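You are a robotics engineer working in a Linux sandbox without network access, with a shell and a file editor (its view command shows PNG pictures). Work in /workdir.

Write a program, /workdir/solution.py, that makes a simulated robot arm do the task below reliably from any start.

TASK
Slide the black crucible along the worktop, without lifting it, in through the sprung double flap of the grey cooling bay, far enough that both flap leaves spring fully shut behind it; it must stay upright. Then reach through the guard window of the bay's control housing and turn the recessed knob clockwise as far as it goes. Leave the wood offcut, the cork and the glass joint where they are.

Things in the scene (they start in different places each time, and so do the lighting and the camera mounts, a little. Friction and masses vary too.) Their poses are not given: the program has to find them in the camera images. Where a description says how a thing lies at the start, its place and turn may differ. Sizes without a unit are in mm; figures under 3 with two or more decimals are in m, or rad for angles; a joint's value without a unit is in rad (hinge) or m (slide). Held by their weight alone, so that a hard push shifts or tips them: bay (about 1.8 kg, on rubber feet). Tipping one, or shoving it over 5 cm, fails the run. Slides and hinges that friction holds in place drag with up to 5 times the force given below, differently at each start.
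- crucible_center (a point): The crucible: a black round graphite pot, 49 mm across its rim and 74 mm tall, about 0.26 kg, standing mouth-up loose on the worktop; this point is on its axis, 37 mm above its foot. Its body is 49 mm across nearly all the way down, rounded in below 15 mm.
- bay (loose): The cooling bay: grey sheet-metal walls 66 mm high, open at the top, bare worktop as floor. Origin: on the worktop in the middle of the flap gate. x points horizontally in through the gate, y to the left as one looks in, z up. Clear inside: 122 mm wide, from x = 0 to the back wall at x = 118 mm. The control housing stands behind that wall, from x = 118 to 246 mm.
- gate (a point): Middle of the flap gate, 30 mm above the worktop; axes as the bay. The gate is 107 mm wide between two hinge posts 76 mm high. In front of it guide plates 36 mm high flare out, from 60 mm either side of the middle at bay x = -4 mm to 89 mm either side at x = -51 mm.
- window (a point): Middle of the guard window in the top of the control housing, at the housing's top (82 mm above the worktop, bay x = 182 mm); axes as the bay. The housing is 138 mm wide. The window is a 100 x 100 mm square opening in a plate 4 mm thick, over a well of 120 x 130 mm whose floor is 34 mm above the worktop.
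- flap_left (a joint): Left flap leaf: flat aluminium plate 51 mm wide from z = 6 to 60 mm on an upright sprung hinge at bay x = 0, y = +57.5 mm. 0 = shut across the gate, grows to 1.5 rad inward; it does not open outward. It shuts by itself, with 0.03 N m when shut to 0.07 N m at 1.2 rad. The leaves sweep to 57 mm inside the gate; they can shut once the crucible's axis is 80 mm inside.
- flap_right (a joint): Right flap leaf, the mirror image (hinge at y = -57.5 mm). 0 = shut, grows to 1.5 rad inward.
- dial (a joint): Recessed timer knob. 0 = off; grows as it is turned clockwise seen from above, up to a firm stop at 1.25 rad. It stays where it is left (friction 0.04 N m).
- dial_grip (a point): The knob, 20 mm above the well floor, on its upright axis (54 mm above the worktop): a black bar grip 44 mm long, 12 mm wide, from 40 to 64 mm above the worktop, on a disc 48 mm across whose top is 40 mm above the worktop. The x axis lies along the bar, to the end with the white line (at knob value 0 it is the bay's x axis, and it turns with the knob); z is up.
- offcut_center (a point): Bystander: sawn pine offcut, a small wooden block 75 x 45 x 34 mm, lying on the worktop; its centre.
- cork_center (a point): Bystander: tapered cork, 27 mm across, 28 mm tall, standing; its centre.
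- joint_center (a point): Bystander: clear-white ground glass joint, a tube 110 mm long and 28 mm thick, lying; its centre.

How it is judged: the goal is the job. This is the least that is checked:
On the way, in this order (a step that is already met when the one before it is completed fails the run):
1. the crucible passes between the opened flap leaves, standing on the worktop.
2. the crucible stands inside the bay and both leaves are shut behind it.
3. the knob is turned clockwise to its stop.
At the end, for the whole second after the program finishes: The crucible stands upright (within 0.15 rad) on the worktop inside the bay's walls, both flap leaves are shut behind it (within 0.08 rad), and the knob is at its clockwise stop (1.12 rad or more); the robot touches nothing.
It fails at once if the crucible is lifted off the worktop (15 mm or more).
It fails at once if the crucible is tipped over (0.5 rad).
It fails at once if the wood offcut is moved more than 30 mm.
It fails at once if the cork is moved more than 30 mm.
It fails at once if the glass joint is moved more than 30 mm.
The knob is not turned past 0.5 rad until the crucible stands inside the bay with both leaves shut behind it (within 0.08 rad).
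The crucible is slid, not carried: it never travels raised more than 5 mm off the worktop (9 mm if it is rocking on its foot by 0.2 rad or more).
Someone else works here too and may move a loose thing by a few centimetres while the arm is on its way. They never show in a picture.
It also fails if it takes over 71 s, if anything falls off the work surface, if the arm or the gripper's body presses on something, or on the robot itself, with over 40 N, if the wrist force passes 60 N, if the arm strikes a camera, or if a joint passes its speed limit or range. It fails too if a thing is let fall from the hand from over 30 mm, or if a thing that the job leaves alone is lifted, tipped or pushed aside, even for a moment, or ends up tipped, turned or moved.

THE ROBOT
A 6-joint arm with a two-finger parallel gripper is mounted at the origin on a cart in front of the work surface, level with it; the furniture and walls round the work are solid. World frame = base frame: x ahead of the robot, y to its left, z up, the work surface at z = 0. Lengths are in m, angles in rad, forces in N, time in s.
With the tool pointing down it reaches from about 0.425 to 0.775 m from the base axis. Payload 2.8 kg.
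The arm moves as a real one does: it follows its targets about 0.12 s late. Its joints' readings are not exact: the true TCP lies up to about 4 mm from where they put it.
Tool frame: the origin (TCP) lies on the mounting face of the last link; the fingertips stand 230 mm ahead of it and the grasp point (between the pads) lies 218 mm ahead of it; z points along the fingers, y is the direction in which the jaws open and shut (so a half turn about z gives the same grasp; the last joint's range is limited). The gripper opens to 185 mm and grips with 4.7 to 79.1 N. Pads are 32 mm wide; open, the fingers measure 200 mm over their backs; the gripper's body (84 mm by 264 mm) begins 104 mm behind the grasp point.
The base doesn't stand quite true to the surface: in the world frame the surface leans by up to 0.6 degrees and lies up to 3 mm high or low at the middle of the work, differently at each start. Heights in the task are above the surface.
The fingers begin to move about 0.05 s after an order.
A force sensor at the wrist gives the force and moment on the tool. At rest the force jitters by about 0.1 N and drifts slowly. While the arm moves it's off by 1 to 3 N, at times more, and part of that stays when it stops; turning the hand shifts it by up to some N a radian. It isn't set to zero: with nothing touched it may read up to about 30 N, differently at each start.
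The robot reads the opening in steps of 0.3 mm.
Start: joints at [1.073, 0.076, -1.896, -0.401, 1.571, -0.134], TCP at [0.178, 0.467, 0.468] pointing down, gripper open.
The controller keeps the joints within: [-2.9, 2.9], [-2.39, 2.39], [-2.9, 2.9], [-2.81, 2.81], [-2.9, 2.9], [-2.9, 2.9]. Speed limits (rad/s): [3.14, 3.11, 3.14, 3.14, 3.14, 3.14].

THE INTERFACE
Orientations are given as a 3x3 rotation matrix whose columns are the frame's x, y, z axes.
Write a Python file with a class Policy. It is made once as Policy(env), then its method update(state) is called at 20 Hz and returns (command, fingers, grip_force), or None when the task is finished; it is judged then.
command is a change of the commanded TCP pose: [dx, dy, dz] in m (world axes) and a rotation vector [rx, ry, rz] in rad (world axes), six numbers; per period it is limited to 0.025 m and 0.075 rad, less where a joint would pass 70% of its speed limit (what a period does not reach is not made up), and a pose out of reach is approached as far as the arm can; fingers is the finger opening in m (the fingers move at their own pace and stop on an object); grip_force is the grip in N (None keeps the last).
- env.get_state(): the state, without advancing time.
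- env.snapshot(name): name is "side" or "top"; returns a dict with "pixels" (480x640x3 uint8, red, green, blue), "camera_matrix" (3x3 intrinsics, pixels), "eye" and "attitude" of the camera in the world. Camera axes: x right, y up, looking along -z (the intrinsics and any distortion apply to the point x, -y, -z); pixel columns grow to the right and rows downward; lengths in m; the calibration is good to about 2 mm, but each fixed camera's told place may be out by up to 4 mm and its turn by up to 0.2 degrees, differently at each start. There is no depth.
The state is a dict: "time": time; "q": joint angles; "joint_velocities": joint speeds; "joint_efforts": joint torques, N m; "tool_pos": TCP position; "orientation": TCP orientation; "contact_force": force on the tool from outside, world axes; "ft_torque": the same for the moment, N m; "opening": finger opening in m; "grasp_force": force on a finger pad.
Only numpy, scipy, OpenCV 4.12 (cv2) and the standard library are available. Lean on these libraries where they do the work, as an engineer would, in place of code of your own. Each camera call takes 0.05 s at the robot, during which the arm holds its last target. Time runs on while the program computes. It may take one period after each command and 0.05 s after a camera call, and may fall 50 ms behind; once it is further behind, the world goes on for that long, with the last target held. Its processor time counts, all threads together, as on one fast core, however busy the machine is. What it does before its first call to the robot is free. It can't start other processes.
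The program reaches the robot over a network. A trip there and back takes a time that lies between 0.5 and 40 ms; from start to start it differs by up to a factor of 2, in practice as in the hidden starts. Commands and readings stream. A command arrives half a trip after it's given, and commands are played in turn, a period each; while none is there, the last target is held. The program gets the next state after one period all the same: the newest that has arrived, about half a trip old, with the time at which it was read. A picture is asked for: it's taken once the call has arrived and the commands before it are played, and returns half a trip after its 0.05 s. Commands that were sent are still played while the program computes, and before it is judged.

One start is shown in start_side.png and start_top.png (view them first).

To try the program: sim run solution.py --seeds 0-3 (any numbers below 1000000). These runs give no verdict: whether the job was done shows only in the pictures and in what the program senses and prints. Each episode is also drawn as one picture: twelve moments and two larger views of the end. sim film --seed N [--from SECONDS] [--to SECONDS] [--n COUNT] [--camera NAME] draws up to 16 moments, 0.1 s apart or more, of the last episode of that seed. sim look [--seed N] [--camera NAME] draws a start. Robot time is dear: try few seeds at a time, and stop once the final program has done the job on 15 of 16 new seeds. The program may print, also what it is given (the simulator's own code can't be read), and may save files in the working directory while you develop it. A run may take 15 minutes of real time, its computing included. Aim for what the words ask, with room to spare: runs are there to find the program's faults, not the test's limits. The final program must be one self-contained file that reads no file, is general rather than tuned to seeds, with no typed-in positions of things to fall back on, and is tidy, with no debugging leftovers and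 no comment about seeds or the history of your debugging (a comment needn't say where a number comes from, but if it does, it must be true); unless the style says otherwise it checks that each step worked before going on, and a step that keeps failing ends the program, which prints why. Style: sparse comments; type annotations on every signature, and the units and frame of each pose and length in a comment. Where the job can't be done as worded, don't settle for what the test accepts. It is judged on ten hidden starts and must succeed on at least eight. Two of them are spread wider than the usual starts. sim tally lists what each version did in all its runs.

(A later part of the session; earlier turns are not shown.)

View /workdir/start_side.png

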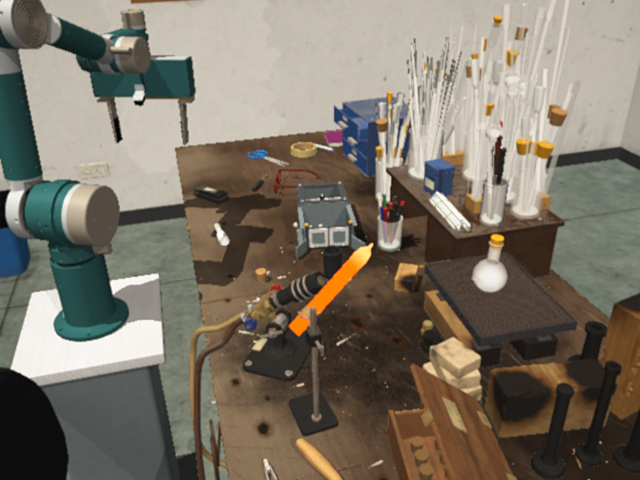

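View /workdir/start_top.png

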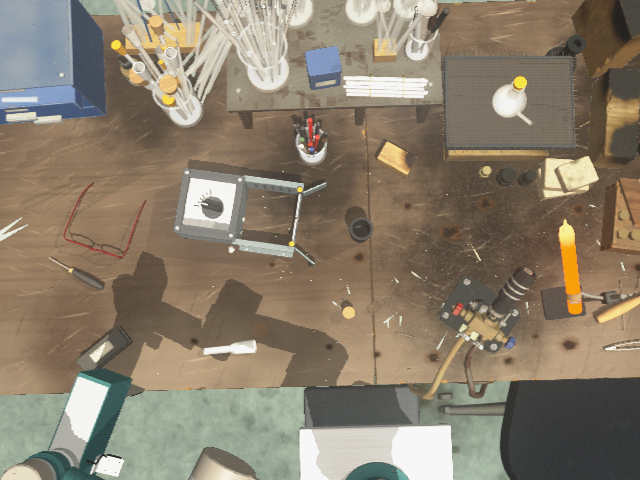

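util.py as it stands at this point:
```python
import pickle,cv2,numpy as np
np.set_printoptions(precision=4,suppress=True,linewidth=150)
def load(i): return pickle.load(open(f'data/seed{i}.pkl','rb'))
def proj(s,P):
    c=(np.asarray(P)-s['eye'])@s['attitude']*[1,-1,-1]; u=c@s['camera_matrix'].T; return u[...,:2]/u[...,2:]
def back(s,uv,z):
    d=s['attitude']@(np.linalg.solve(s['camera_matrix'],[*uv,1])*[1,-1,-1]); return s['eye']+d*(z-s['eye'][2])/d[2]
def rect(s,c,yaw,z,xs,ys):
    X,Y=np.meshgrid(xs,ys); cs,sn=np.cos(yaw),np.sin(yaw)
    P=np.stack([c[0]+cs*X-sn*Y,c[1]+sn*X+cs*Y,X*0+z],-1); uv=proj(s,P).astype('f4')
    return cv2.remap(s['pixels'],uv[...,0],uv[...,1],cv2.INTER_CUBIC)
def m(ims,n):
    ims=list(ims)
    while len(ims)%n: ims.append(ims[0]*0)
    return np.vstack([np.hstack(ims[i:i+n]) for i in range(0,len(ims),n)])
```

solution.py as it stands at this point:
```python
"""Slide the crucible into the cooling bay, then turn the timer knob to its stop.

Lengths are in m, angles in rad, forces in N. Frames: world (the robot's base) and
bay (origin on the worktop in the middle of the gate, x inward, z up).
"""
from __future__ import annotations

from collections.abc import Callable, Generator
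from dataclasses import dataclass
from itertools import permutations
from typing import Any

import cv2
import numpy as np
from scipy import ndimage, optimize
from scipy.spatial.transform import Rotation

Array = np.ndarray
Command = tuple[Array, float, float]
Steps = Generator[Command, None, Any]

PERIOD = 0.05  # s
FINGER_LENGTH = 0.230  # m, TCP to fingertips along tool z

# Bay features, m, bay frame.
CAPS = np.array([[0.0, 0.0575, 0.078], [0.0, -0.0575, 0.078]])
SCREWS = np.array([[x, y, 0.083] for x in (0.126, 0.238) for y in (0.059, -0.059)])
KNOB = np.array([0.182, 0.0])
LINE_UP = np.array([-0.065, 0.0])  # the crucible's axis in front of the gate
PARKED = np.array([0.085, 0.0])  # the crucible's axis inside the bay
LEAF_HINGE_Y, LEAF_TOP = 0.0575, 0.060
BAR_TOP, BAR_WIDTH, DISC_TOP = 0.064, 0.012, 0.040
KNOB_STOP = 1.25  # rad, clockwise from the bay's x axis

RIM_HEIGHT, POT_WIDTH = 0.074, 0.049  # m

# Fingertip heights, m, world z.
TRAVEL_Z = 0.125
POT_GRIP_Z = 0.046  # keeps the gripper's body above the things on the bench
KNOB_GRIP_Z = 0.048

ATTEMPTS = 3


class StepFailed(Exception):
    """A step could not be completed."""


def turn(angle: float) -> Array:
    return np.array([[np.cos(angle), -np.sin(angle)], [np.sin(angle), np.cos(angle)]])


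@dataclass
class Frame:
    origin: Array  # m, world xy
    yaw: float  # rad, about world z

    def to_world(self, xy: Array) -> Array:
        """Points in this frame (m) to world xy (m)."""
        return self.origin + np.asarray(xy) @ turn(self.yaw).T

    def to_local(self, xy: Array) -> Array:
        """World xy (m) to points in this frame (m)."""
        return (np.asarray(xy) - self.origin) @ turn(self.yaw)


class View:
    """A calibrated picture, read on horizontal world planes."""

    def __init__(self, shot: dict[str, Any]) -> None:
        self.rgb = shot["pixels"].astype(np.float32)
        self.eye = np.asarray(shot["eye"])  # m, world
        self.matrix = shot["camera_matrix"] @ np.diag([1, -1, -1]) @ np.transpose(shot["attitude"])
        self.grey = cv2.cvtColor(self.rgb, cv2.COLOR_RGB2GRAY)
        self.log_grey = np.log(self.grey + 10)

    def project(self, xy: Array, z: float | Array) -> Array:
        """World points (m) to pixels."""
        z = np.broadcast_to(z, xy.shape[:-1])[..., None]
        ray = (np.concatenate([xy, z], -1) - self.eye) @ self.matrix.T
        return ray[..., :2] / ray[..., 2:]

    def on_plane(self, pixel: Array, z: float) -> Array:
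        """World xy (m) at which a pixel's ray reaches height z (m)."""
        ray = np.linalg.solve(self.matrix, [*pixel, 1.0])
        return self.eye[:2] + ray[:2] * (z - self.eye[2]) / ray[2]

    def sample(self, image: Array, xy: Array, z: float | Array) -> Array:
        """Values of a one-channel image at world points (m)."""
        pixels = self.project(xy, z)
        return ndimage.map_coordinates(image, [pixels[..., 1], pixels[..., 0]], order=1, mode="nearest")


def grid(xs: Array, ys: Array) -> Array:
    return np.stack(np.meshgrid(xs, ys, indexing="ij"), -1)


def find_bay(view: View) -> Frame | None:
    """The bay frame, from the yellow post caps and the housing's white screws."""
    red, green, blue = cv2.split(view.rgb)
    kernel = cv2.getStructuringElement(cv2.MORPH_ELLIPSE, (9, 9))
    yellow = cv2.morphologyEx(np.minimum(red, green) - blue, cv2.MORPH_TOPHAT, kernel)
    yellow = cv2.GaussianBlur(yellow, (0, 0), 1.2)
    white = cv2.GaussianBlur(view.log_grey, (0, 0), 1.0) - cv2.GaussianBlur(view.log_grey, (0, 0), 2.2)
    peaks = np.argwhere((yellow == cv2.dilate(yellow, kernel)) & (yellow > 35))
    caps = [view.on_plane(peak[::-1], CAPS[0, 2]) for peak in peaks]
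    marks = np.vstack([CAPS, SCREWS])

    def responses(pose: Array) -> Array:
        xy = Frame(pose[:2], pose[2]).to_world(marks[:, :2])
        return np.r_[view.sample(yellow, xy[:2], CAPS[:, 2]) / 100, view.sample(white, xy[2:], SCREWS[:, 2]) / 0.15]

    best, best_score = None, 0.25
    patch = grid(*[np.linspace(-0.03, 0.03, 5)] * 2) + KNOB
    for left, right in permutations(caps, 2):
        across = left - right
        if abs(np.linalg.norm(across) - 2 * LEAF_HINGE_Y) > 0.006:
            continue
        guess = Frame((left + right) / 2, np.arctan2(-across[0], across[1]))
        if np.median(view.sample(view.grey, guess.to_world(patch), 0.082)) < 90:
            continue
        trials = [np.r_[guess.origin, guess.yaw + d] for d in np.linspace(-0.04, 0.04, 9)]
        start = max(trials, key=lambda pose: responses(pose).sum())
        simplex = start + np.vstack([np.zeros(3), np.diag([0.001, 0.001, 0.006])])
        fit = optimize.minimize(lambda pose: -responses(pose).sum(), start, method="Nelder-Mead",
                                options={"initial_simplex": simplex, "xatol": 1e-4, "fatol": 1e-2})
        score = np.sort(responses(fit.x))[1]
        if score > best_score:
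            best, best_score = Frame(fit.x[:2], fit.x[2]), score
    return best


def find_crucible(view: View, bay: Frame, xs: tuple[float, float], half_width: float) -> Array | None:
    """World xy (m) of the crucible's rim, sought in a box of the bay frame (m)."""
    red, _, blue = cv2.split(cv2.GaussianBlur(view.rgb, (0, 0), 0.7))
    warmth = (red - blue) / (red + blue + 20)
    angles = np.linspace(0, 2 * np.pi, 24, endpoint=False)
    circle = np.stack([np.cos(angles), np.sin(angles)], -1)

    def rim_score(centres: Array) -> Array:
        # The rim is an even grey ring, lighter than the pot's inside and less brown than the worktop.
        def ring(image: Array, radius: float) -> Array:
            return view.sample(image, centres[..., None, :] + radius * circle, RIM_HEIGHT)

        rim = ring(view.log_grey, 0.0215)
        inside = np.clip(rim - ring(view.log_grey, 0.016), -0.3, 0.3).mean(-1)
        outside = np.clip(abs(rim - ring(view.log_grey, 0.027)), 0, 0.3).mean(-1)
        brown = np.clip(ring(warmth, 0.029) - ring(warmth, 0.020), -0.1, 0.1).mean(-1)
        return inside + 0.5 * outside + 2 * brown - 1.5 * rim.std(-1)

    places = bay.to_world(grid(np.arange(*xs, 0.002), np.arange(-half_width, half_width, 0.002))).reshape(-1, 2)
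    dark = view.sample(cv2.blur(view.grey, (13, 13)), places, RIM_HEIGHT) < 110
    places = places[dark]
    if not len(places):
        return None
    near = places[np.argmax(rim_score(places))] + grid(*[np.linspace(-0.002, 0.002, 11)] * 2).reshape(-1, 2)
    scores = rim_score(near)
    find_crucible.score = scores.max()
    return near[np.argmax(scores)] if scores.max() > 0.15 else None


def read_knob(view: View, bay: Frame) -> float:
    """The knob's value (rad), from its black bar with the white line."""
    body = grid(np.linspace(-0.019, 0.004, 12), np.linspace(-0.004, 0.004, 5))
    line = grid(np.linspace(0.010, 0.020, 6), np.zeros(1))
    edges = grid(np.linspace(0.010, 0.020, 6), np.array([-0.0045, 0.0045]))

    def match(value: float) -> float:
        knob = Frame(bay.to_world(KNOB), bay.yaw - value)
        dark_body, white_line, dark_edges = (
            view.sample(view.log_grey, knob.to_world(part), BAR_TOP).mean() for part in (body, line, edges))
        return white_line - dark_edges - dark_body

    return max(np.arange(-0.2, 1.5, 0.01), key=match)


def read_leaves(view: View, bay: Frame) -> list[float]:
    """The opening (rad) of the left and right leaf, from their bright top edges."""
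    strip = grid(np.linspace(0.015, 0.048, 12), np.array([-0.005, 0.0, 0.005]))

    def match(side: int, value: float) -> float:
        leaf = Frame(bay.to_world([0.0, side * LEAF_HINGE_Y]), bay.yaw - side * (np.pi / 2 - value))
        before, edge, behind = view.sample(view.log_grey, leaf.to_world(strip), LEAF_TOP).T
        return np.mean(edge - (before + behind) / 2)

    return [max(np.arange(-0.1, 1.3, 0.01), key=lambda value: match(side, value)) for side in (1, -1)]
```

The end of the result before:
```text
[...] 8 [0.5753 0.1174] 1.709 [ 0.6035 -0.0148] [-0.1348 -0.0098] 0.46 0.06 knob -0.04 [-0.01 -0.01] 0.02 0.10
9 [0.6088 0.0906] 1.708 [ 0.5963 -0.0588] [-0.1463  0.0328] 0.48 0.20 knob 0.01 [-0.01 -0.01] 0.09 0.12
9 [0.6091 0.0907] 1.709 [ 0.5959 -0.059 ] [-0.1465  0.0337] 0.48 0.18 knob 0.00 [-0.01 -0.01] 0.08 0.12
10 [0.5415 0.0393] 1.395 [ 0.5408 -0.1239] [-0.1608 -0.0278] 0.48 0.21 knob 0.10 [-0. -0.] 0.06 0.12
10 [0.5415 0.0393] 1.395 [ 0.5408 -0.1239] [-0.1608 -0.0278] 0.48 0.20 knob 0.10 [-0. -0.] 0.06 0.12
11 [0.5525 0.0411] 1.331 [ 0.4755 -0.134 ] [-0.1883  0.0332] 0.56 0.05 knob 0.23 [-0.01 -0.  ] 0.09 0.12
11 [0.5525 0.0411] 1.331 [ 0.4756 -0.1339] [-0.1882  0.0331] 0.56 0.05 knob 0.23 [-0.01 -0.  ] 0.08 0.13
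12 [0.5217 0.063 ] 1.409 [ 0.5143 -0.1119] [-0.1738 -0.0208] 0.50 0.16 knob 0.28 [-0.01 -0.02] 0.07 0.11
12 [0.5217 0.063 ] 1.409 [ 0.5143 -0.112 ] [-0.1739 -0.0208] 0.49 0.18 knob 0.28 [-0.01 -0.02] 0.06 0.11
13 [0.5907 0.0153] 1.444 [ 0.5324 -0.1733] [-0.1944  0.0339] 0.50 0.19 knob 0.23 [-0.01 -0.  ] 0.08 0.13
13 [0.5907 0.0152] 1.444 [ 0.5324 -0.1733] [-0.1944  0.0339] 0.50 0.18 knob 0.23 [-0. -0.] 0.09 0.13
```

```bash
cd /workdir; python3 - <<'E'
s=open('solution.py').read()
s=s.replace("    find_crucible.score = scores.max()\n","").replace("scores.max() > 0.15","scores.max() > 0.3")
s+='''

def tool_down(yaw: float) -> Rotation:
    """The tool pointing down with its x axis at this heading (rad, world)."""
    return Rotation.from_euler("xz", [np.pi, yaw])


class Policy:
    def __init__(self, env: Any) -> None:
        self.env = env
        self.state = env.get_state()
        self.target = np.array(self.state["tool_pos"])  # m, world, commanded TCP
        self.attitude = Rotation.from_matrix(self.state["orientation"])  # commanded
        self.pose = self.measured_pose()  # commanded fingertips: x, y, z (m), yaw (rad), world
        self.fingers = 0.09  # m
        self.grip = 20.0  # N
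        self.zero = np.zeros(6)
        self.steps = self.run()

    def update(self, state: dict[str, Any]) -> Command | None:
        self.state = state
        try:
            return next(self.steps, None)
        except StepFailed as failure:
            print(f"Stopped: {failure}")
            return None

    def measured_pose(self) -> Array:
        """Fingertips: x, y, z (m) and yaw (rad), world."""
        axes = np.asarray(self.state["orientation"])
        return np.r_[self.state["tool_pos"] + FINGER_LENGTH * axes[:, 2], np.arctan2(axes[1, 0], axes[0, 0])]

    def wrench(self) -> Array:
        """Force (N) and moment (N m) on the tool since the last tare, world axes."""
        return np.r_[self.state["contact_force"], self.state["ft_torque"]] - self.zero

    def command(self, pose: Array) -> Command:
        """One period's step to a fingertip pose: x, y, z (m), yaw (rad), world."""
        target, attitude = pose[:3] + [0, 0, FINGER_LENGTH], tool_down(pose[3])
        step = np.r_[target - self.target, (attitude * self.attitude.inv()).as_rotvec()]
        self.pose, self.target, self.attitude = np.array(pose), target, attitude
        return step, self.fingers, self.grip

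    def wait(self, seconds: float) -> Steps:
        for _ in range(round(seconds / PERIOD)):
            yield self.command(self.pose)

    def tare(self) -> Steps:
        yield from self.wait(0.3)
        readings = []
        for _ in range(4):
            yield self.command(self.pose)
            readings.append(self.wrench())
        self.zero = self.zero + np.mean(readings, axis=0)

    def path(self, xy: Array, z: float, yaw: float, speed: float) -> Array:
        """Poses, one a period, on a smooth straight line to a fingertip pose (m, rad, world)."""
        change = np.r_[xy, z, yaw] - self.pose
        duration = 0.25 + max(np.linalg.norm(change[:3]) / speed, abs(change[3]) / 0.8)
        phase = np.linspace(0, np.pi, int(duration / PERIOD) + 2)[1:]
        return self.pose + np.outer((1 - np.cos(phase)) / 2, change)

    def move(self, xy: Array, z: float, yaw: float, speed: float = 0.2, limit: float = 25.0) -> Steps:
        """Move the fingertips (m, rad, world); False if a force above the limit (N) stopped them."""
        before = self.wrench()[:3]
        poses = self.path(xy, z, yaw, speed)
        for pose in [*poses, *[poses[-1]] * 4]:
            yield self.command(pose)
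            if np.linalg.norm(self.wrench()[:3] - before) > limit:
                yield self.command(self.measured_pose())
                return False
        return True

    def travel(self, xy: Array, z: float, yaw: float, speed: float = 0.2) -> Steps:
        if not (yield from self.move(xy, z, yaw, speed)):
            raise StepFailed("the arm met an obstacle")

    def rise(self, z: float) -> Steps:
        for pose in self.path(self.pose[:2], z, self.pose[3], 0.12):
            yield self.command(pose)

    def set_fingers(self, opening: float) -> Steps:
        self.fingers = opening
        for _ in range(30):
            yield self.command(self.pose)
            if abs(self.state["opening"] - opening) < 0.002:
                return

    def close_on(self, width: float, grip: float) -> Steps:
        """Close slowly, giving way sideways to the first finger that touches; True if this width (m) is held."""
        self.grip = grip
        held = 0
        for _ in range(70):
            self.fingers = max(self.fingers - (0.002 if self.state["grasp_force"] < 3 else 0.004), 0.0)
            jaw_axis = turn(self.pose[3])[:, 1]
            shift = give_way(self.wrench()[:2] @ jaw_axis, 1.0) * jaw_axis
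            yield self.command(self.pose + np.r_[shift, 0, 0])
            held = held + 1 if self.state["grasp_force"] > 0.7 * grip else 0
            if held >= 5 or self.state["opening"] < width - 0.006:
                break
        return held >= 5 and abs(self.state["opening"] - width) < 0.004

    def look(self) -> Steps:
        """The top camera's view and the bay frame in it."""
        yield from self.wait(0.2)
        for _ in range(ATTEMPTS):
            view = View(self.env.snapshot("top"))
            bay = find_bay(view)
            if bay is not None:
                return view, bay
            yield from self.wait(0.1)
        raise StepFailed("the bay is not in sight")

    def survey(self) -> Steps:
        """The bay frame and the crucible's world xy (m) in front of it."""
        for _ in range(ATTEMPTS):
            view, bay = yield from self.look()
            pot = find_crucible(view, bay, (-0.30, -0.03), 0.14)
            if pot is not None:
                return bay, pot
        raise StepFailed("the crucible is not in sight")

    def grasp_crucible(self) -> Steps:
        """Returns the bay frame and the crucible's world xy (m) as last seen."""
        bay, pot = yield from self.survey()
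        yield from self.travel(pot, 0.23, bay.yaw)
        yield from self.travel(pot, TRAVEL_Z - 0.03, bay.yaw)
        for _ in range(ATTEMPTS):
            yield from self.rise(0.23)
            yield from self.travel(pot + turn(bay.yaw) @ [-0.08, 0], 0.23, bay.yaw)
            bay, pot = yield from self.survey()
            yield from self.travel(pot, 0.23, bay.yaw)
            yield from self.travel(pot, TRAVEL_Z - 0.03, bay.yaw)
            yield from self.tare()
            if (yield from self.move(pot, POT_GRIP_Z, bay.yaw, 0.04, limit=6.0)):
                yield from self.tare()
                if (yield from self.close_on(POT_WIDTH, 50.0)):
                    return bay, pot
            yield from self.set_fingers(0.09)
        raise StepFailed("the crucible could not be grasped")

    def slide(self, xy: Array, speed: float) -> Steps:
        """Slide the held crucible to a fingertip xy (m, world), pressing it lightly on the worktop."""
        for pose in self.path(xy, self.pose[2], self.pose[3], speed):
            force = self.wrench()[:3]
            if np.linalg.norm(force[:2]) > 20:
                return False
            pose[2] = self.pose[2] + np.clip(2e-5 * (force[2] - 4.0), -1.5e-4, 3e-4)
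            yield self.command(pose)
        return True

    def park_crucible(self) -> Steps:
        bay, pot = yield from self.grasp_crucible()
        offset = self.pose[:2] - pot
        for goal in (LINE_UP, PARKED):
            if not (yield from self.slide(bay.to_world(goal) + offset, 0.04)):
                raise StepFailed("the crucible jammed")
        yield from self.wait(0.3)
        yield from self.set_fingers(POT_WIDTH + 0.016)
        yield from self.rise(TRAVEL_Z)
        self.fingers = 0.04
        view, bay = yield from self.inspect(bay)
        pot = find_crucible(view, bay, (-0.05, 0.11), 0.06)
        print('parked', pot is not None and bay.to_local(pot), read_leaves(view, bay))
        return view, bay

    def inspect(self, bay: Frame) -> Steps:
        yield from self.travel(bay.to_world([-0.10, 0.0]), TRAVEL_Z + 0.03, bay.yaw)
        return (yield from self.look())

    def turn_knob(self, bay: Frame, value: float) -> Steps:
        knob, yaw = bay.to_world(KNOB), bay.yaw - value
        yield from self.travel(knob, TRAVEL_Z, yaw)
        yield from self.tare()
        if not (yield from self.move(knob, KNOB_GRIP_Z, yaw, 0.05, limit=6.0)):
            raise StepFailed("blocked")
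        yield from self.tare()
        if not (yield from self.close_on(BAR_WIDTH, 25.0)):
            raise StepFailed("no knob")
        while self.pose[3] > bay.yaw - KNOB_STOP - 0.15:
            wrench = self.wrench()
            if wrench[5] > 0.5:
                break
            rate = 0.4 if self.pose[3] > bay.yaw - KNOB_STOP + 0.1 else 0.15
            yield self.command(self.pose + np.r_[give_way(wrench[:2], 2.0), 0, -rate * PERIOD])
        yield from self.wait(0.2)
        yield from self.set_fingers(0.034)
        yield from self.rise(TRAVEL_Z)

    def run(self) -> Steps:
        view, bay = yield from self.park_crucible()
        yield from self.turn_knob(bay, read_knob(view, bay))
        view, bay = yield from self.inspect(bay)
        pot = find_crucible(view, bay, (-0.05, 0.11), 0.06)
        print('end', pot is not None and bay.to_local(pot), read_leaves(view, bay), read_knob(view, bay))


def give_way(force: Array, deadband: float) -> Array:
    """One period's shift (m) along a force (N) that exceeds the deadband (N)."""
    size = np.linalg.norm(force)
    return force / max(size, 1e-9) * min(6e-5 * max(size - deadband, 0.0), 0.001)
'''
open('solution.py','w').write(s)
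E
cat > dbg_tail.py <<'E'

import pickle, hashlib
_P=Policy
class _Env:
    def __init__(s,e,o): s.e=e; s.o=o
    def get_state(s): return s.e.get_state()
    def snapshot(s,n):
        r=s.e.snapshot(n); s.o.shots.append((s.o.state['time'],n,r)); return r
class Policy(_P):
    def __init__(s,env):
        s.shots=[];s.log=[];s.n=0
        super().__init__(_Env(env,s))
    def update(s,st):
        s.n+=1
        if FILM and s.n%FILM==0 and st['time']<UNTIL: s.env.snapshot('top'); s.env.snapshot('side')
        r=super().update(st)
        g=s.steps; names=[]
        while g is not None and getattr(g,'gi_frame',None) is not None: names.append(g.gi_code.co_name); g=g.gi_yieldfrom
        s.log.append(dict(st,w=s.wrench(),pose=s.pose.copy(),meas=s.measured_pose(),ph='/'.join(names[1:]),fingers=s.fingers))
        if r is None:
            h=hashlib.md5(s.shots[0][2]['eye'].tobytes()).hexdigest()[:6]; print('log',h)
            pickle.dump((s.log,s.shots),open(f'data/log_{h}.pkl','wb'))
        return r
E
cat > go.sh <<'E'
#!/bin/bash
( cat solution.py; echo "FILM=${2:-0}; UNTIL=${3:-0}"; cat dbg_tail.py ) > dbg.py
sim run dbg.py --seeds $1 | tee out.txt
awk '/^seed/{s=$2+0} /^    log /{print "mv data/log_"$2".pkl data/log"s".pkl"}' out.txt | sh
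E
chmod +x go.sh; ./go.sh 0-1 8 9
```

```text
seed 0: ran (39.32 s, 0.56 s of it while the program computed)
  peaks (forces smoothed over 0.04 s; joint_speed as a share of its limit): {'wrist_N': 17.82, 'joint_speed': 0.45}
  printed:
    parked [ 0.08551808 -0.00135932] [np.float64(-0.03000000000000004), np.float64(-0.03000000000000004)]
    end [ 0.08551316 -0.00135757] [np.float64(-0.020000000000000046), np.float64(-0.020000000000000046)] 1.2800000000000014
    log 6427f5
seed 1: ran (40.48 s, 0.62 s of it while the program computed)
  peaks (forces smoothed over 0.04 s; joint_speed as a share of its limit): {'wrist_N': 14.0, 'joint_speed': 0.47}
  printed:
    parked [0.08339289 0.00295468] [np.float64(-0.020000000000000046), np.float64(-0.020000000000000046)]
    end [0.08283226 0.0002764 ] [np.float64(-0.01000000000000005), np.float64(-0.01000000000000005)] 1.2300000000000013
    log 7a4e0c
seed 0 drawn, picture: /workdir/pics/film_16_0.png
seed 1 drawn, picture: /workdir/pics/film_16_1.png
2 run
```

```bash
cd /workdir; cat > pl.py <<'E'
from util import *; import sys, solution as S
seeds=sys.argv[1:]
try:
    import matplotlib; matplotlib.use('Agg'); import matplotlib.pyplot as plt
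except Exception as e: plt=None; print(e)
for sd in seeds:
    log,shots=pickle.load(open(f'data/log{sd}.pkl','rb'))
    T=np.array([l['time'] for l in log])
    for t,n,s in shots:
        if n!='top': continue
        v=S.View(s); b=S.find_bay(v); 
        if b is not None: b0=b
        c=S.find_crucible(v,b0,(-.3,.1),.14)
        print('%.2f'%t,log[min(np.searchsorted(T,t),len(T)-1)]['meas'],b and np.r_[b.origin,b.yaw],c)
E
python3 pl.py 0 1
```

View /workdir/pics/film_16_0.png

```text
No module named 'matplotlib'
0.19 [0.1777 0.4669 0.2379 1.207 ] [0.5405 0.214  1.3236] [0.4748 0.0857]
0.53 [0.1781 0.4677 0.2392 1.207 ] [0.5405 0.214  1.3236] [0.4748 0.0853]
1.07 [0.1918 0.4494 0.2382 1.2136] [0.5405 0.214  1.3238] [0.4745 0.0857]
1.60 [0.234  0.3955 0.2369 1.2311] [0.5405 0.214  1.3236] [0.4744 0.0857]
2.13 [0.296  0.317  0.2357 1.2568] [0.5405 0.214  1.3236] [0.4748 0.0853]
2.67 [0.3625 0.229  0.2341 1.284 ] None None
3.19 [0.4223 0.152  0.2315 1.3072] [0.5405 0.214  1.3236] None
3.73 [0.4639 0.1004 0.2311 1.32  ] [0.5405 0.214  1.3236] None
4.26 [0.475  0.0863 0.2308 1.3237] [0.5405 0.214  1.3236] None
4.78 [0.4783 0.0865 0.2083 1.3239] [0.5405 0.214  1.3236] None
5.32 [0.4774 0.0864 0.1255 1.3239] [0.5405 0.214  1.3236] None
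5.85 [0.4756 0.0862 0.0966 1.3235] [0.5405 0.214  1.3236] None
6.38 [0.473  0.086  0.1108 1.3234] [0.5405 0.214  1.3236] None
6.91 [0.4736 0.086  0.1641 1.3233] [0.5405 0.214  1.3236] None
7.44 [0.4742 0.0861 0.2157 1.3234] [0.5405 0.214  1.3236] None
7.97 [0.4751 0.079  0.2327 1.3261] [0.5405 0.214  1.3236] None
8.50 [0.4581 0.0168 0.2314 1.3231] [0.5405 0.214  1.3236] [0.4744 0.0857]
9.03 [0.4555 0.0085 0.2309 1.3234] [0.5405 0.214  1.3236] [0.4744 0.0857]
24.84 [0.5162 0.1178 0.1557 1.3241] [0.5405 0.214  1.3235] [0.5628 0.2966]
37.80 [0.5164 0.1174 0.156  1.3231] [0.5408 0.2137 1.3271] [0.5627 0.2964]
0.19 [0.1777 0.4669 0.2377 1.207 ] [0.4745 0.2448 1.79  ] [0.5194 0.0744]
0.56 [0.1779 0.4673 0.238  1.207 ] [0.4745 0.2448 1.7899] [0.5194 0.0744]
1.10 [0.1917 0.4512 0.2381 1.2323] [0.4746 0.2449 1.7903] [0.5192 0.0744]
1.63 [0.2342 0.4028 0.2371 1.306 ] [0.4748 0.2446 1.7926] [0.5194 0.0743]
2.17 [0.2976 0.33   0.2357 1.4157] [0.4747 0.2449 1.7906] [0.5193 0.0744]
2.71 [0.3681 0.2456 0.2335 1.5406] [ 0.9874  0.4484 -2.7942] None
3.24 [0.4371 0.1673 0.232  1.6577] [0.4746 0.2449 1.7904] [0.5196 0.0741]
3.77 [0.491  0.1077 0.232  1.7459] [0.4746 0.2449 1.7903] None
4.32 [0.5176 0.0773 0.2311 1.7868] [0.4745 0.2448 1.7901] None
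4.85 [0.5206 0.0748 0.2302 1.79  ] [0.4744 0.2448 1.7897] None
5.38 [0.5214 0.0748 0.1666 1.79  ] [0.4746 0.2449 1.7904] None
5.92 [0.52   0.0748 0.1    1.79  ] [0.4746 0.2449 1.7904] None
6.46 [0.5183 0.0749 0.0964 1.79  ] [0.4745 0.2448 1.7901] None
6.99 [0.5183 0.0749 0.1356 1.79  ] [0.4745 0.2448 1.7901] None
7.53 [0.5185 0.0749 0.1934 1.79  ] [0.4746 0.2449 1.7902] None
8.07 [0.5198 0.0749 0.2296 1.79  ] [0.4745 0.2448 1.7901] None
8.60 [0.5282 0.0364 0.2327 1.7908] [0.4746 0.2449 1.7905] None
9.34 [ 0.5368 -0.003   0.2309  1.7903] [0.4745 0.2448 1.7901] [0.5206 0.0748]
25.94 [0.4962 0.148  0.1558 1.7904] [0.4745 0.2448 1.7898] [0.4535 0.3256]
38.95 [0.4966 0.1475 0.1561 1.7893] [0.4738 0.2448 1.8032] [0.4544 0.3253]
```

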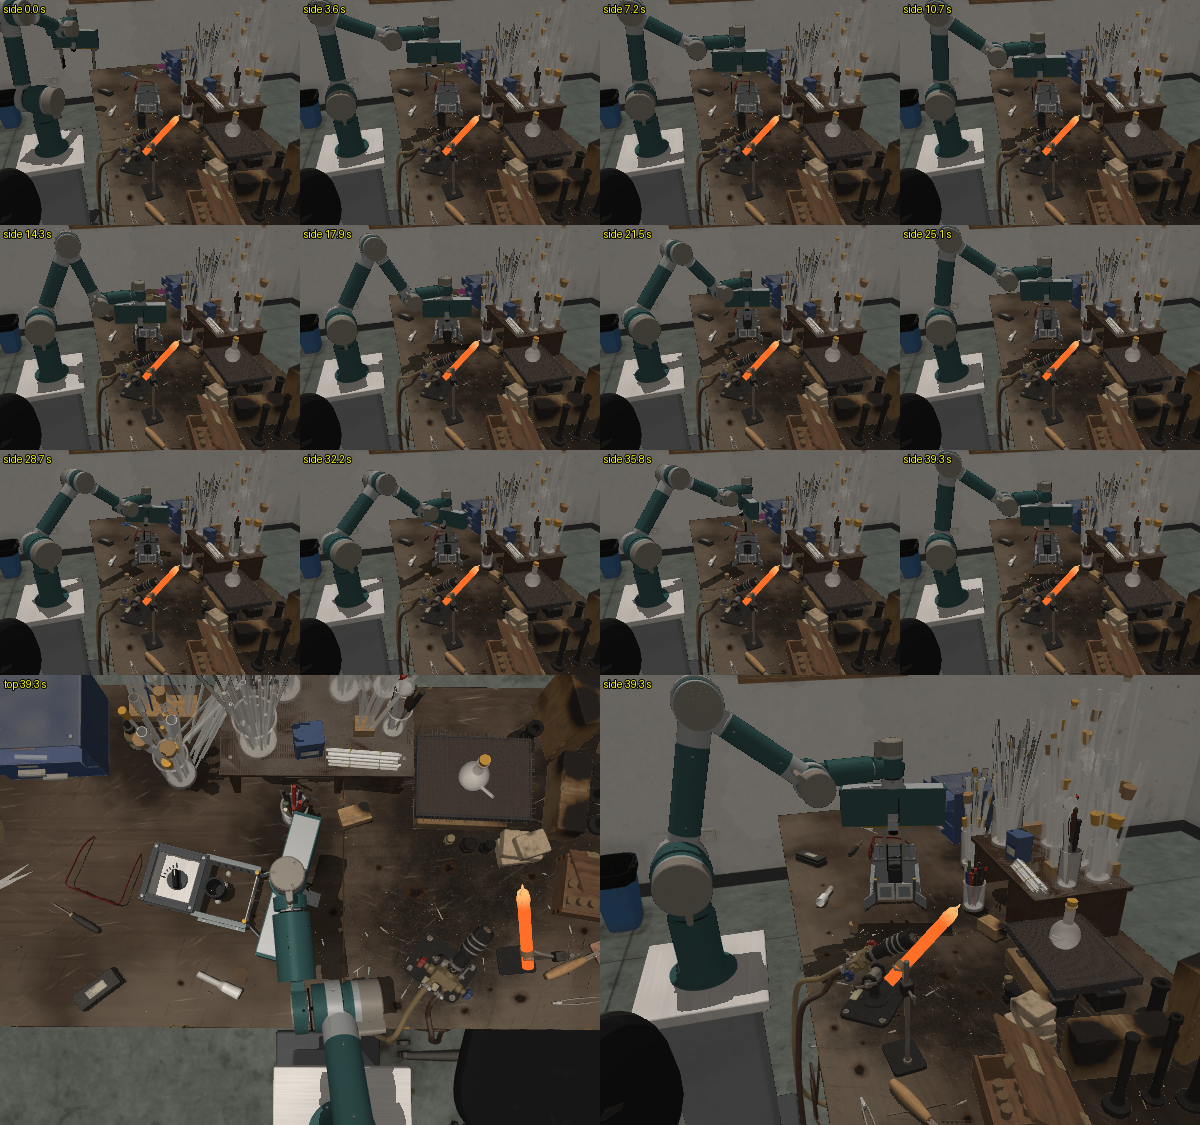

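```bash
cd /workdir; cat > lg.py <<'E'
from util import *; import sys
np.set_printoptions(precision=2,floatmode='fixed')
log,shots=pickle.load(open(f'data/log{sys.argv[1]}.pkl','rb'))
k=int(sys.argv[2]); pat=sys.argv[3].split(',')
for i,l in enumerate(log):
    if i%k==0 and any(p in l['ph'] for p in pat):
        print('%.2f'%l['time'],l['ph'].split('/')[-1][:8],l['pose'][:3]*1e3,(l['meas']-l['pose'])[:3]*1e3,'%.3f %.3f'%(l['pose'][3],l['meas'][3]),l['w'],'%.1f %.1f'%(l['opening']*1e3,l['grasp_force']))
E
python3 lg.py 1 3 crucible/move,close_on,slide,turn_knob
```

```text
12.14 move [520.61  74.78  94.87] [0.06 0.52 1.10] 1.790 1.790 [-0.30  0.20 -0.05 -0.01  0.00 -0.01] 90.0 0.0
12.29 move [520.61  74.78  92.88] [0.08 0.52 2.91] 1.790 1.790 [-0.11  0.10  0.13 -0.00  0.01 -0.01] 90.0 0.0
12.44 move [520.61  74.78  88.71] [0.48 0.53 5.84] 1.790 1.790 [ 0.07 -0.19  0.52  0.02 -0.01  0.01] 90.0 0.0
12.59 move [520.61  74.78  82.75] [0.15 0.53 7.67] 1.790 1.790 [ 0.22  0.94  0.43 -0.01 -0.01  0.02] 90.0 0.0
12.74 move [520.61  74.78  75.59] [0.04 0.53 9.01] 1.790 1.790 [-0.86 -0.57  1.15 -0.01 -0.00 -0.01] 90.0 0.0
12.89 move [520.61  74.78  67.94] [-0.04  0.52  9.61] 1.790 1.790 [ 0.27  0.13  0.30  0.00 -0.01 -0.01] 90.0 0.0
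13.04 move [520.61  74.78  60.53] [-0.09  0.52  9.38] 1.790 1.790 [-0.63  0.24  0.94 -0.02 -0.02  0.00] 90.0 0.0
13.19 move [520.61  74.78  54.11] [-0.12  0.52  8.33] 1.790 1.790 [-0.37  0.58  0.39  0.00 -0.01 -0.01] 90.0 0.0
13.34 move [520.61  74.78  49.28] [-0.14  0.52  6.54] 1.790 1.790 [ 0.54  0.00 -0.40 -0.00 -0.01 -0.01] 90.0 0.0
13.49 move [520.61  74.78  46.54] [-0.14  0.52  4.18] 1.790 1.790 [-0.84 -0.06  0.01 -0.00 -0.00  0.01] 90.0 0.0
13.64 move [520.61  74.78  46.00] [-0.13  0.52  1.64] 1.790 1.790 [-0.01  0.22 -0.39 -0.02 -0.00 -0.01] 90.0 0.0
13.79 move [520.61  74.78  46.00] [-0.05  0.52  0.81] 1.790 1.790 [-0.05  0.25 -0.10  0.00 -0.01  0.00] 90.0 0.0
14.39 close_on [520.61  74.78  46.00] [0.06 0.52 0.90] 1.790 1.790 [ 0.16 -0.12 -0.18  0.00 -0.01 -0.01] 90.0 0.0
14.54 close_on [520.61  74.78  46.00] [0.06 0.52 0.89] 1.790 1.790 [ 0.07 -0.08  0.05 -0.00  0.00  0.00] 85.4 0.0
14.69 close_on [520.61  74.78  46.00] [0.06 0.52 0.89] 1.790 1.790 [ 0.04 -0.29 -0.24 -0.01 -0.00 -0.01] 79.4 0.0
14.84 close_on [520.61  74.78  46.00] [0.06 0.52 0.89] 1.790 1.790 [ 0.05 -0.19  0.06  0.00 -0.00  0.00] 73.5 0.0
14.99 close_on [520.61  74.78  46.00] [0.06 0.52 0.89] 1.790 1.790 [ 0.09  0.01 -0.10 -0.01 -0.00  0.01] 67.5 0.0
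15.14 close_on [520.61  74.78  46.00] [0.06 0.53 0.89] 1.790 1.790 [ 0.11 -0.14 -0.09  0.00 -0.00 -0.02] 61.6 0.0
15.29 close_on [520.61  74.78  46.00] [0.06 0.53 0.90] 1.790 1.790 [ 0.15 -0.23 -0.01  0.00 -0.00 -0.01] 55.6 0.0
15.44 close_on [520.61  74.78  46.00] [-0.04  0.53  0.65] 1.790 1.790 [ 0.27 -0.26  0.18  0.01 -0.04 -0.01] 49.7 0.1
15.59 close_on [520.61  74.78  46.00] [-0.00  0.53  0.67] 1.790 1.790 [-0.03  0.17  2.57  0.08  0.04 -0.00] 46.7 49.8
15.74 slide [520.59  74.85  45.97] [0.02 0.46 0.69] 1.790 1.790 [-0.08  0.24  2.63  0.05  0.05 -0.00] 46.7 49.8
15.89 slide [520.27  75.91  45.89] [ 0.33 -0.59  0.78] 1.790 1.790 [-0.11  0.18  2.47  0.06  0.04 -0.01] 46.7 49.8
16.04 slide [519.58  78.21  45.75] [ 0.99 -2.89  0.92] 1.790 1.788 [ 0.67 -0.04  1.29  0.01 -0.18  0.01] 46.7 49.9
16.19 slide [518.54  81.70  45.70] [ 1.69 -4.91  0.96] 1.790 1.787 [ 0.21 -1.85  4.25 -0.41 -0.02  0.02] 46.7 49.8
16.34 slide [517.16  86.29  45.86] [ 2.35 -5.82  0.79] 1.790 1.788 [ 0.22 -2.13  7.69 -0.58 -0.04  0.03] 46.7 49.8
16.49 slide [515.49  91.88  46.21] [ 3.17 -7.01  0.44] 1.790 1.788 [ 0.27 -3.06 11.14 -0.77 -0.07  0.03] 46.7 49.7
16.64 slide [513.55  98.33  46.77] [ 3.88 -8.16 -0.13] 1.790 1.788 [ 1.61 -3.55 13.10 -0.86 -0.19  0.03] 46.7 49.7
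16.79 slide [511.41 105.49  47.15] [ 3.74 -8.96 -0.48] 1.790 1.788 [ 0.75 -2.37  9.09 -0.63 -0.16  0.02] 46.7 49.7
16.94 slide [509.10 113.19  47.40] [ 3.54 -9.55 -0.71] 1.790 1.788 [ 1.15 -2.27  8.79 -0.57 -0.12  0.02] 46.7 49.8
17.09 slide [506.69 121.24  47.60] [ 3.40 -9.98 -0.90] 1.790 1.788 [ 0.70 -2.00  6.67 -0.52 -0.14  0.01] 46.7 49.8
17.24 slide [504.22 129.46  47.72] [  3.25 -10.20  -1.00] 1.790 1.788 [ 0.81 -2.45  5.60 -0.48 -0.12  0.01] 46.7 49.8
17.39 slide [501.77 137.64  47.82] [  3.10 -10.20  -1.09] 1.790 1.788 [ 0.61 -2.98  5.39 -0.50 -0.11  0.01] 46.7 49.8
17.54 slide [499.39 145.60  47.97] [ 2.93 -9.96 -1.22] 1.790 1.788 [ 0.95 -0.97  6.41 -0.49 -0.13  0.00] 46.7 49.8
17.69 slide [497.13 153.14  48.07] [ 2.68 -9.48 -1.30] 1.790 1.788 [ 0.80 -0.84  5.48 -0.43 -0.12  0.02] 46.7 49.8
17.84 slide [495.04 160.08  48.11] [ 2.41 -8.77 -1.33] 1.790 1.788 [ 0.71 -1.02  4.65 -0.38 -0.10  0.01] 46.7 49.8
17.99 slide [493.19 166.26  47.83] [ 1.59 -7.53 -0.92] 1.790 1.789 [-0.08 -0.18 -2.70  0.03  0.02 -0.01] 46.7 49.9
18.14 slide [491.61 171.53  47.44] [ 1.18 -6.11  0.03] 1.790 1.790 [ 0.25 -0.06 -2.55  0.02 -0.02 -0.01] 46.7 49.9
18.29 slide [490.34 175.76  47.07] [ 0.60 -4.86  0.44] 1.790 1.790 [ 0.19 -0.07 -2.73  0.03  0.01  0.00] 46.7 49.9
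18.44 slide [489.41 178.86  46.69] [-0.02 -3.60  0.82] 1.790 1.790 [ 0.06  0.12 -1.92  0.04  0.00  0.00] 46.7 49.9
18.59 slide [488.85 180.75  46.32] [-0.62 -2.25  1.19] 1.790 1.790 [-0.26  0.13 -2.75  0.01  0.02 -0.00] 46.7 49.9
18.74 slide [488.66 181.39  45.94] [-1.20 -0.84  1.46] 1.790 1.790 [-0.58 -0.44 -2.40  0.03  0.04 -0.01] 46.7 49.9
18.89 slide [488.55 181.88  45.59] [-0.67 -0.32  1.31] 1.790 1.790 [-0.63 -0.45 -0.80 -0.01  0.12  0.01] 46.7 49.9
19.04 slide [488.22 183.36  45.40] [ 0.47 -1.21  1.47] 1.790 1.790 [-0.61 -1.26  1.75 -0.21  0.18 -0.01] 46.7 49.9
19.19 slide [487.67 185.80  45.34] [ 1.21 -2.36  1.53] 1.790 1.790 [-0.07 -1.93  3.73 -0.38  0.04  0.01] 46.7 49.8
19.34 slide [486.92 189.17  45.38] [ 1.65 -3.40  1.50] 1.790 1.790 [ 0.17 -1.90  4.78 -0.45 -0.01  0.01] 46.7 49.8
19.49 slide [485.97 193.43  45.40] [ 1.94 -4.35  1.49] 1.790 1.790 [ 0.34 -1.77  4.25 -0.42 -0.03  0.01] 46.7 49.8
19.64 slide [484.84 198.51  45.36] [ 2.23 -5.19  1.55] 1.790 1.790 [-0.54 -2.16  3.28 -0.31 -0.02  0.01] 46.7 49.8
19.79 slide [483.54 204.35  45.41] [ 2.43 -6.08  1.49] 1.790 1.790 [ 1.20 -2.58  5.01 -0.45 -0.05  0.01] 46.7 49.8
19.94 slide [482.09 210.88  45.47] [ 2.55 -6.92  1.44] 1.790 1.790 [ 0.24 -1.89  4.76 -0.44 -0.04  0.02] 46.7 49.8
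20.09 slide [480.50 217.99  45.52] [ 2.64 -7.64  1.40] 1.790 1.790 [-0.10 -1.42  4.47 -0.43 -0.02  0.01] 46.7 49.8
20.24 slide [478.81 225.60  45.60] [ 2.72 -8.25  1.32] 1.790 1.790 [ 0.51 -1.09  5.05 -0.42 -0.04  0.02] 46.7 49.8
20.39 slide [477.02 233.60  45.68] [ 2.88 -9.15  1.24] 1.790 1.789 [ 0.55 -6.29  6.34 -1.42 -0.05  0.04] 46.7 50.8
20.54 slide [475.18 241.88  45.72] [  3.15 -10.08   1.22] 1.790 1.789 [ 2.11 -6.01  5.36 -1.56 -0.36  0.01] 46.7 50.9
20.69 slide [473.29 250.33  45.76] [  3.26 -10.47   1.18] 1.790 1.788 [ 1.73 -6.70  5.04 -1.56 -0.38  0.03] 46.7 51.6
20.84 slide [471.40 258.85  45.82] [  3.23 -10.51   1.13] 1.790 1.788 [ 1.86 -6.36  5.03 -1.45 -0.34  0.02] 46.7 51.9
20.99 slide [469.51 267.30  45.83] [  3.12 -10.35   1.14] 1.790 1.789 [ 1.39 -5.27  4.09 -1.27 -0.29  0.01] 46.7 52.0
21.14 slide [467.67 275.59  45.86] [  3.00 -10.03   1.12] 1.790 1.789 [ 1.11 -4.74  4.30 -1.21 -0.26  0.02] 46.7 51.9
21.29 slide [465.88 283.59  45.88] [ 2.74 -9.38  1.10] 1.790 1.790 [ 1.41 -2.88  4.68 -0.80 -0.15  0.01] 46.7 51.8
21.44 slide [464.19 291.19  45.95] [ 2.52 -8.72  1.07] 1.790 1.790 [ 0.96 -3.93  5.12 -0.82 -0.16  0.01] 46.7 51.8
21.59 slide [462.60 298.31  45.99] [ 2.33 -8.13  1.03] 1.790 1.790 [ 0.44 -3.55  5.08 -0.82 -0.15  0.01] 46.7 51.8
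21.74 slide [461.15 304.83  46.07] [ 2.14 -7.44  0.96] 1.790 1.790 [ 0.61 -4.07  5.57 -0.81 -0.16  0.01] 46.7 51.8
21.89 slide [459.85 310.67  46.12] [ 1.79 -6.45  0.92] 1.790 1.790 [-0.26 -2.48  5.02 -0.44 -0.06  0.00] 46.7 49.8
22.04 slide [458.71 315.75  46.18] [ 1.40 -5.43  0.87] 1.790 1.791 [ 0.76 -1.89  4.94 -0.39 -0.04  0.02] 46.7 49.8
22.19 slide [457.77 320.01  46.22] [ 1.16 -4.50  0.83] 1.790 1.790 [ 0.53 -1.26  4.72 -0.41 -0.05  0.01] 46.7 49.8
22.34 slide [457.01 323.38  46.29] [ 0.92 -3.53  0.76] 1.790 1.790 [ 0.15 -1.82  5.37 -0.41 -0.05  0.02] 46.7 49.8
22.49 slide [456.47 325.82  46.35] [ 0.65 -2.50  0.71] 1.790 1.790 [ 0.22 -2.05  5.27 -0.40 -0.05  0.01] 46.7 49.8
22.64 slide [456.14 327.30  46.40] [ 0.35 -1.42  0.66] 1.790 1.790 [ 0.06 -2.15  4.87 -0.36 -0.06  0.01] 46.7 49.8
22.79 slide [456.03 327.79  46.42] [ 0.05 -0.28  0.65] 1.790 1.790 [ 0.40 -1.35  3.96 -0.35 -0.05  0.01] 46.7 49.8
25.94 move [496.14 147.81 154.94] [0.08 0.18 0.87] 1.790 1.790 [ 0.15 -0.06  0.18 -0.02 -0.01  0.01] 40.1 0.0
26.25 move [494.20 156.52 153.99] [ 2.01 -8.62  1.79] 1.786 1.790 [ 0.45 -0.32 -0.21 -0.01 -0.00  0.01] 40.1 0.0
26.40 move [490.07 175.02 151.97] [  4.57 -22.03   3.80] 1.777 1.783 [-0.17 -1.63 -0.53 -0.08 -0.03 -0.00] 40.1 0.0
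26.55 move [484.08 201.92 149.04] [  5.37 -31.69   4.09] 1.764 1.776 [-0.73 -1.44 -0.62 -0.03 -0.04  0.01] 40.1 0.0
26.70 move [476.68 235.14 145.42] [  4.93 -39.90   2.68] 1.748 1.765 [-1.79 -1.19 -0.59 -0.05 -0.01 -0.00] 40.1 0.0
26.85 move [468.42 272.16 141.38] [  6.27 -45.07   3.37] 1.731 1.750 [-2.12 -0.68  0.36 -0.01 -0.02 -0.01] 40.1 0.0
27.00 move [459.96 310.15 137.24] [  6.73 -46.98   3.56] 1.713 1.733 [-0.10 -0.22  1.95  0.00 -0.02 -0.00] 40.1 0.0
27.15 move [451.92 346.21 133.31] [  6.73 -45.24   3.58] 1.696 1.716 [ 0.55 -1.56  0.63  0.00 -0.01  0.00] 40.1 0.0
27.30 move [444.93 377.59 129.89] [  6.91 -39.51   4.09] 1.681 1.699 [-0.04 -0.45  1.07  0.04 -0.02 -0.02] 40.1 0.0
27.45 move [439.51 401.89 127.25] [  5.09 -31.45   3.14] 1.670 1.685 [-0.08  0.95 -1.60  0.03  0.00 -0.02] 40.1 0.0
27.60 move [436.09 417.25 125.57] [  2.76 -21.01   1.94] 1.662 1.673 [ 0.90  0.54 -0.20  0.06 -0.00 -0.01] 40.1 0.0
27.75 move [434.92 422.50 125.00] [ 0.70 -8.54  1.00] 1.660 1.665 [-0.91  0.53  0.13  0.07  0.01 -0.02] 40.1 0.0
27.90 move [434.92 422.50 125.00] [-0.19 -0.70  0.63] 1.660 1.661 [-0.03 -0.05 -0.28  0.05 -0.00 -0.02] 40.1 0.0
28.05 wait [434.92 422.50 125.00] [-0.07  0.04  0.76] 1.660 1.660 [ 0.13 -0.22 -0.06  0.00  0.02 -0.01] 40.1 0.0
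28.20 wait [434.92 422.50 125.00] [0.11 0.18 0.99] 1.660 1.659 [-0.02 -0.23 -0.06 -0.00 -0.01 -0.01] 40.1 0.0
28.35 tare [434.92 422.50 125.00] [0.21 0.26 0.93] 1.660 1.659 [ 0.24 -0.45 -0.12  0.00 -0.01  0.00] 40.1 0.0
28.50 move [434.92 422.50 124.85] [0.21 0.25 0.85] 1.660 1.659 [-0.03  0.02  0.09 -0.00  0.01  0.00] 40.1 0.0
28.65 move [434.92 422.50 122.68] [0.12 0.35 2.94] 1.660 1.659 [-0.31 -0.39  0.39 -0.01 -0.01 -0.01] 40.1 0.0
28.80 move [434.92 422.50 118.04] [-0.20  0.44  5.95] 1.660 1.660 [-0.30  0.22 -0.19 -0.02  0.03  0.01] 40.1 0.0
28.95 move [434.92 422.50 111.25] [ 1.56  1.82 10.47] 1.660 1.660 [-0.31  0.46  0.96  0.02 -0.02 -0.00] 40.1 0.0
29.10 move [434.92 422.50 102.77] [ 0.54  1.04 11.17] 1.660 1.660 [ 0.01  0.02 -0.41  0.00  0.02 -0.02] 40.1 0.0
29.25 move [434.92 422.50  93.19] [ 0.17  0.74 12.04] 1.660 1.660 [-0.79  0.53 -0.35 -0.01 -0.01 -0.01] 40.1 0.0
29.40 move [434.92 422.50  83.14] [ 0.03  0.65 12.52] 1.660 1.660 [-0.26  1.19  0.14  0.01  0.00 -0.01] 40.1 0.0
29.55 move [434.92 422.50  73.33] [ 0.02  0.49 12.25] 1.660 1.660 [-0.01  0.33 -0.05  0.01  0.02 -0.00] 40.1 0.0
29.70 move [434.92 422.50  64.42] [-0.02  0.45 11.26] 1.660 1.660 [ 0.70  0.44 -0.45  0.00 -0.01 -0.01] 40.1 0.0
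29.85 move [434.92 422.50  57.01] [-0.04  0.44  9.58] 1.660 1.660 [ 0.49  0.09  0.25  0.01  0.01 -0.01] 40.1 0.0
30.00 move [434.92 422.50  51.61] [-0.05  0.43  7.30] 1.660 1.660 [ 0.68  0.39 -0.27  0.00 -0.00 -0.01] 40.1 0.0
30.15 move [434.92 422.50  48.58] [-0.05  0.43  4.59] 1.660 1.660 [-0.49  0.03  0.44  0.00  0.01 -0.01] 40.1 0.0
30.30 move [434.92 422.50  48.00] [-0.04  0.43  1.76] 1.660 1.660 [ 0.19  0.41  0.29  0.00  0.00 -0.01] 40.1 0.0
30.45 move [434.92 422.50  48.00] [0.02 0.49 0.85] 1.660 1.660 [-0.02  0.21 -0.00 -0.00  0.00 -0.00] 40.1 0.0
30.60 wait [434.92 422.50  48.00] [0.10 0.54 0.91] 1.660 1.660 [-0.05  0.37  0.15  0.01 -0.01 -0.02] 40.1 0.0
30.75 wait [434.92 422.50  48.00] [0.10 0.54 0.92] 1.660 1.660 [-0.23  0.23  0.23  0.00 -0.01 -0.00] 40.1 0.0
30.90 tare [434.92 422.50  48.00] [0.10 0.54 0.92] 1.660 1.660 [-0.21  0.18  0.18 -0.01 -0.00  0.01] 40.1 0.0
31.05 close_on [434.92 422.50  48.00] [0.09 0.54 0.91] 1.660 1.660 [-0.07  0.06 -0.14 -0.01  0.01 -0.03] 40.1 0.0
31.20 close_on [434.92 422.50  48.00] [0.09 0.54 0.90] 1.660 1.660 [ 0.13  0.12  0.14 -0.02  0.01 -0.00] 35.4 0.0
31.35 close_on [434.92 422.50  48.00] [0.10 0.55 0.92] 1.660 1.660 [ 0.04  0.08  0.15  0.00  0.00 -0.01] 29.5 0.0
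31.50 close_on [434.92 422.50  48.00] [0.10 0.54 0.91] 1.660 1.660 [-0.17 -0.04  0.15 -0.01 -0.01 -0.00] 23.5 0.0
31.65 close_on [435.16 422.52  48.00] [0.05 0.54 1.00] 1.660 1.660 [ 4.30 -0.38 -2.58 -0.07 -1.01 -0.06] 17.5 2.2
31.80 close_on [435.87 422.59  48.00] [-0.57  0.51  0.91] 1.660 1.660 [ 2.79 -0.84  2.88 -0.14 -0.80 -0.11] 11.9 25.1
31.95 close_on [436.29 422.63  48.00] [-0.96  0.50  0.88] 1.660 1.660 [ 3.22 -1.53  6.78 -0.45 -0.70 -0.11] 11.9 25.0
32.10 turn_kno [436.53 422.49  48.00] [-1.21  0.65  0.85] 1.600 1.657 [ 3.03 -1.67  8.55 -0.53 -0.70  0.20] 11.9 25.0
32.25 turn_kno [437.38 422.34  48.00] [-1.80  0.79  0.88] 1.540 1.612 [ 6.80 -1.40  5.76 -0.25 -1.85  0.20] 11.9 25.0
32.40 turn_kno [437.88 422.18  48.00] [-1.77  0.98  0.85] 1.480 1.554 [ 3.23 -2.37  7.77 -0.64 -0.66  0.15] 11.9 25.0
32.55 turn_kno [438.05 422.00  48.00] [-1.50  1.12  0.85] 1.420 1.494 [ 2.88 -2.30  8.34 -0.64 -0.66  0.13] 11.9 25.0
32.70 turn_kno [438.61 421.86  48.00] [-1.66  1.17  0.89] 1.360 1.434 [ 5.40 -0.39  5.87 -0.08 -1.29  0.15] 11.9 25.0
32.85 turn_kno [439.06 421.81  48.00] [-1.64  1.15  0.88] 1.300 1.374 [ 4.21 -1.24  7.24 -0.32 -0.92  0.13] 11.9 25.0
33.00 turn_kno [439.28 421.69  48.00] [-1.40  1.19  0.86] 1.240 1.314 [ 1.91 -2.08  8.67 -0.69 -0.62  0.13] 11.9 25.0
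33.15 turn_kno [439.56 421.48  48.00] [-1.28  1.24  0.88] 1.180 1.254 [ 3.63 -1.63  6.55 -0.56 -1.03  0.13] 11.9 25.0
33.30 turn_kno [440.21 421.25  48.00] [-1.53  1.30  0.90] 1.120 1.194 [ 5.75 -1.68  5.89 -0.35 -1.23  0.13] 11.9 25.0
33.45 turn_kno [440.54 421.04  48.00] [-1.42  1.35  0.87] 1.060 1.134 [ 3.29 -2.65  7.55 -0.72 -0.57  0.13] 11.9 25.0
33.60 turn_kno [440.70 420.83  48.00] [-1.18  1.34  0.88] 1.000 1.074 [ 2.65 -2.73  6.37 -0.75 -0.68  0.13] 11.9 25.0
33.75 turn_kno [441.10 420.66  48.00] [-1.23  1.27  0.89] 0.940 1.014 [ 3.92 -1.83  4.83 -0.50 -1.00  0.12] 11.9 25.0
33.90 turn_kno [441.50 420.37  48.00] [-1.23  1.32  0.88] 0.880 0.954 [ 2.89 -3.43  6.48 -0.80 -0.70  0.11] 11.9 25.0
34.05 turn_kno [441.77 419.95  48.00] [-1.15  1.47  0.88] 0.820 0.894 [ 2.48 -3.44  6.40 -0.74 -0.70  0.09] 11.9 25.0
34.20 turn_kno [442.06 419.72  48.00] [-1.12  1.38  0.88] 0.760 0.834 [ 3.25 -2.56  5.33 -0.48 -0.95  0.09] 11.9 25.0
34.35 turn_kno [442.45 419.45  48.00] [-1.20  1.34  0.89] 0.700 0.774 [ 4.31 -2.93  5.07 -0.47 -1.06  0.09] 11.9 25.0
34.50 turn_kno [442.91 419.21  48.00] [-1.36  1.25  0.88] 0.640 0.714 [ 4.38 -2.32  5.84 -0.55 -0.95  0.10] 11.9 25.0
34.65 turn_kno [443.12 418.87  48.00] [-1.25  1.28  0.83] 0.617 0.657 [ 0.77 -4.55  8.98 -1.05 -0.16  0.08] 11.9 25.0
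34.80 turn_kno [443.03 418.27  48.00] [-0.98  1.69  0.82] 0.595 0.626 [-1.34 -5.37 10.16 -1.17  0.29  0.08] 11.9 25.0
34.95 turn_kno [442.80 417.66  48.00] [-0.64  2.17  0.81] 0.572 0.603 [-2.38 -5.25 10.58 -1.19  0.63  0.07] 11.9 25.0
35.10 turn_kno [442.43 417.00  48.00] [-0.15  2.69  0.81] 0.550 0.580 [-3.31 -5.26 11.71 -1.25  0.97  0.08] 11.9 25.0
35.25 turn_kno [441.92 416.31  48.00] [0.44 3.23 0.79] 0.527 0.558 [-3.59 -4.64 12.71 -1.02  0.88  0.21] 11.9 25.0
35.40 wait [441.92 416.31  48.00] [0.47 3.11 0.76] 0.520 0.537 [ 0.71 -0.25 13.11 -0.16 -0.25  0.65] 11.9 25.1
35.55 set_fing [441.92 416.31  48.00] [0.48 3.10 0.76] 0.520 0.527 [ 0.97 -0.81 13.09 -0.12 -0.35  0.76] 12.2 25.3
35.70 set_fing [441.92 416.31  48.00] [-0.68  2.29 -0.43] 0.520 0.523 [-1.39 -1.20  0.30  0.05  0.10 -0.07] 21.2 0.0
35.85 rise [441.92 416.31  50.32] [-0.79  1.26 -3.32] 0.520 0.522 [-0.95 -0.38  0.20  0.04  0.04 -0.08] 33.4 0.0
36.00 rise [441.92 416.31  61.75] [ -0.95   0.04 -13.47] 0.520 0.521 [-1.39 -0.98 -0.11  0.04  0.03 -0.08] 34.1 0.0
36.15 rise [441.92 416.31  79.81] [ -2.64  -1.74 -23.10] 0.520 0.520 [-1.53 -0.48 -2.19  0.02  0.06 -0.08] 34.1 0.0
36.30 rise [441.92 416.31  99.67] [ -1.22  -0.80 -24.16] 0.520 0.520 [-0.70 -1.07 -0.60  0.04  0.03 -0.10] 34.1 0.0
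36.45 rise [441.92 416.31 115.99] [ -0.91  -0.57 -20.40] 0.520 0.520 [-1.68 -1.39  0.96  0.04  0.03 -0.09] 34.1 0.0
36.60 rise [441.92 416.31 124.42] [ -0.55  -0.31 -11.11] 0.520 0.520 [-2.64 -0.90  0.76  0.04  0.04 -0.09] 34.1 0.0
```

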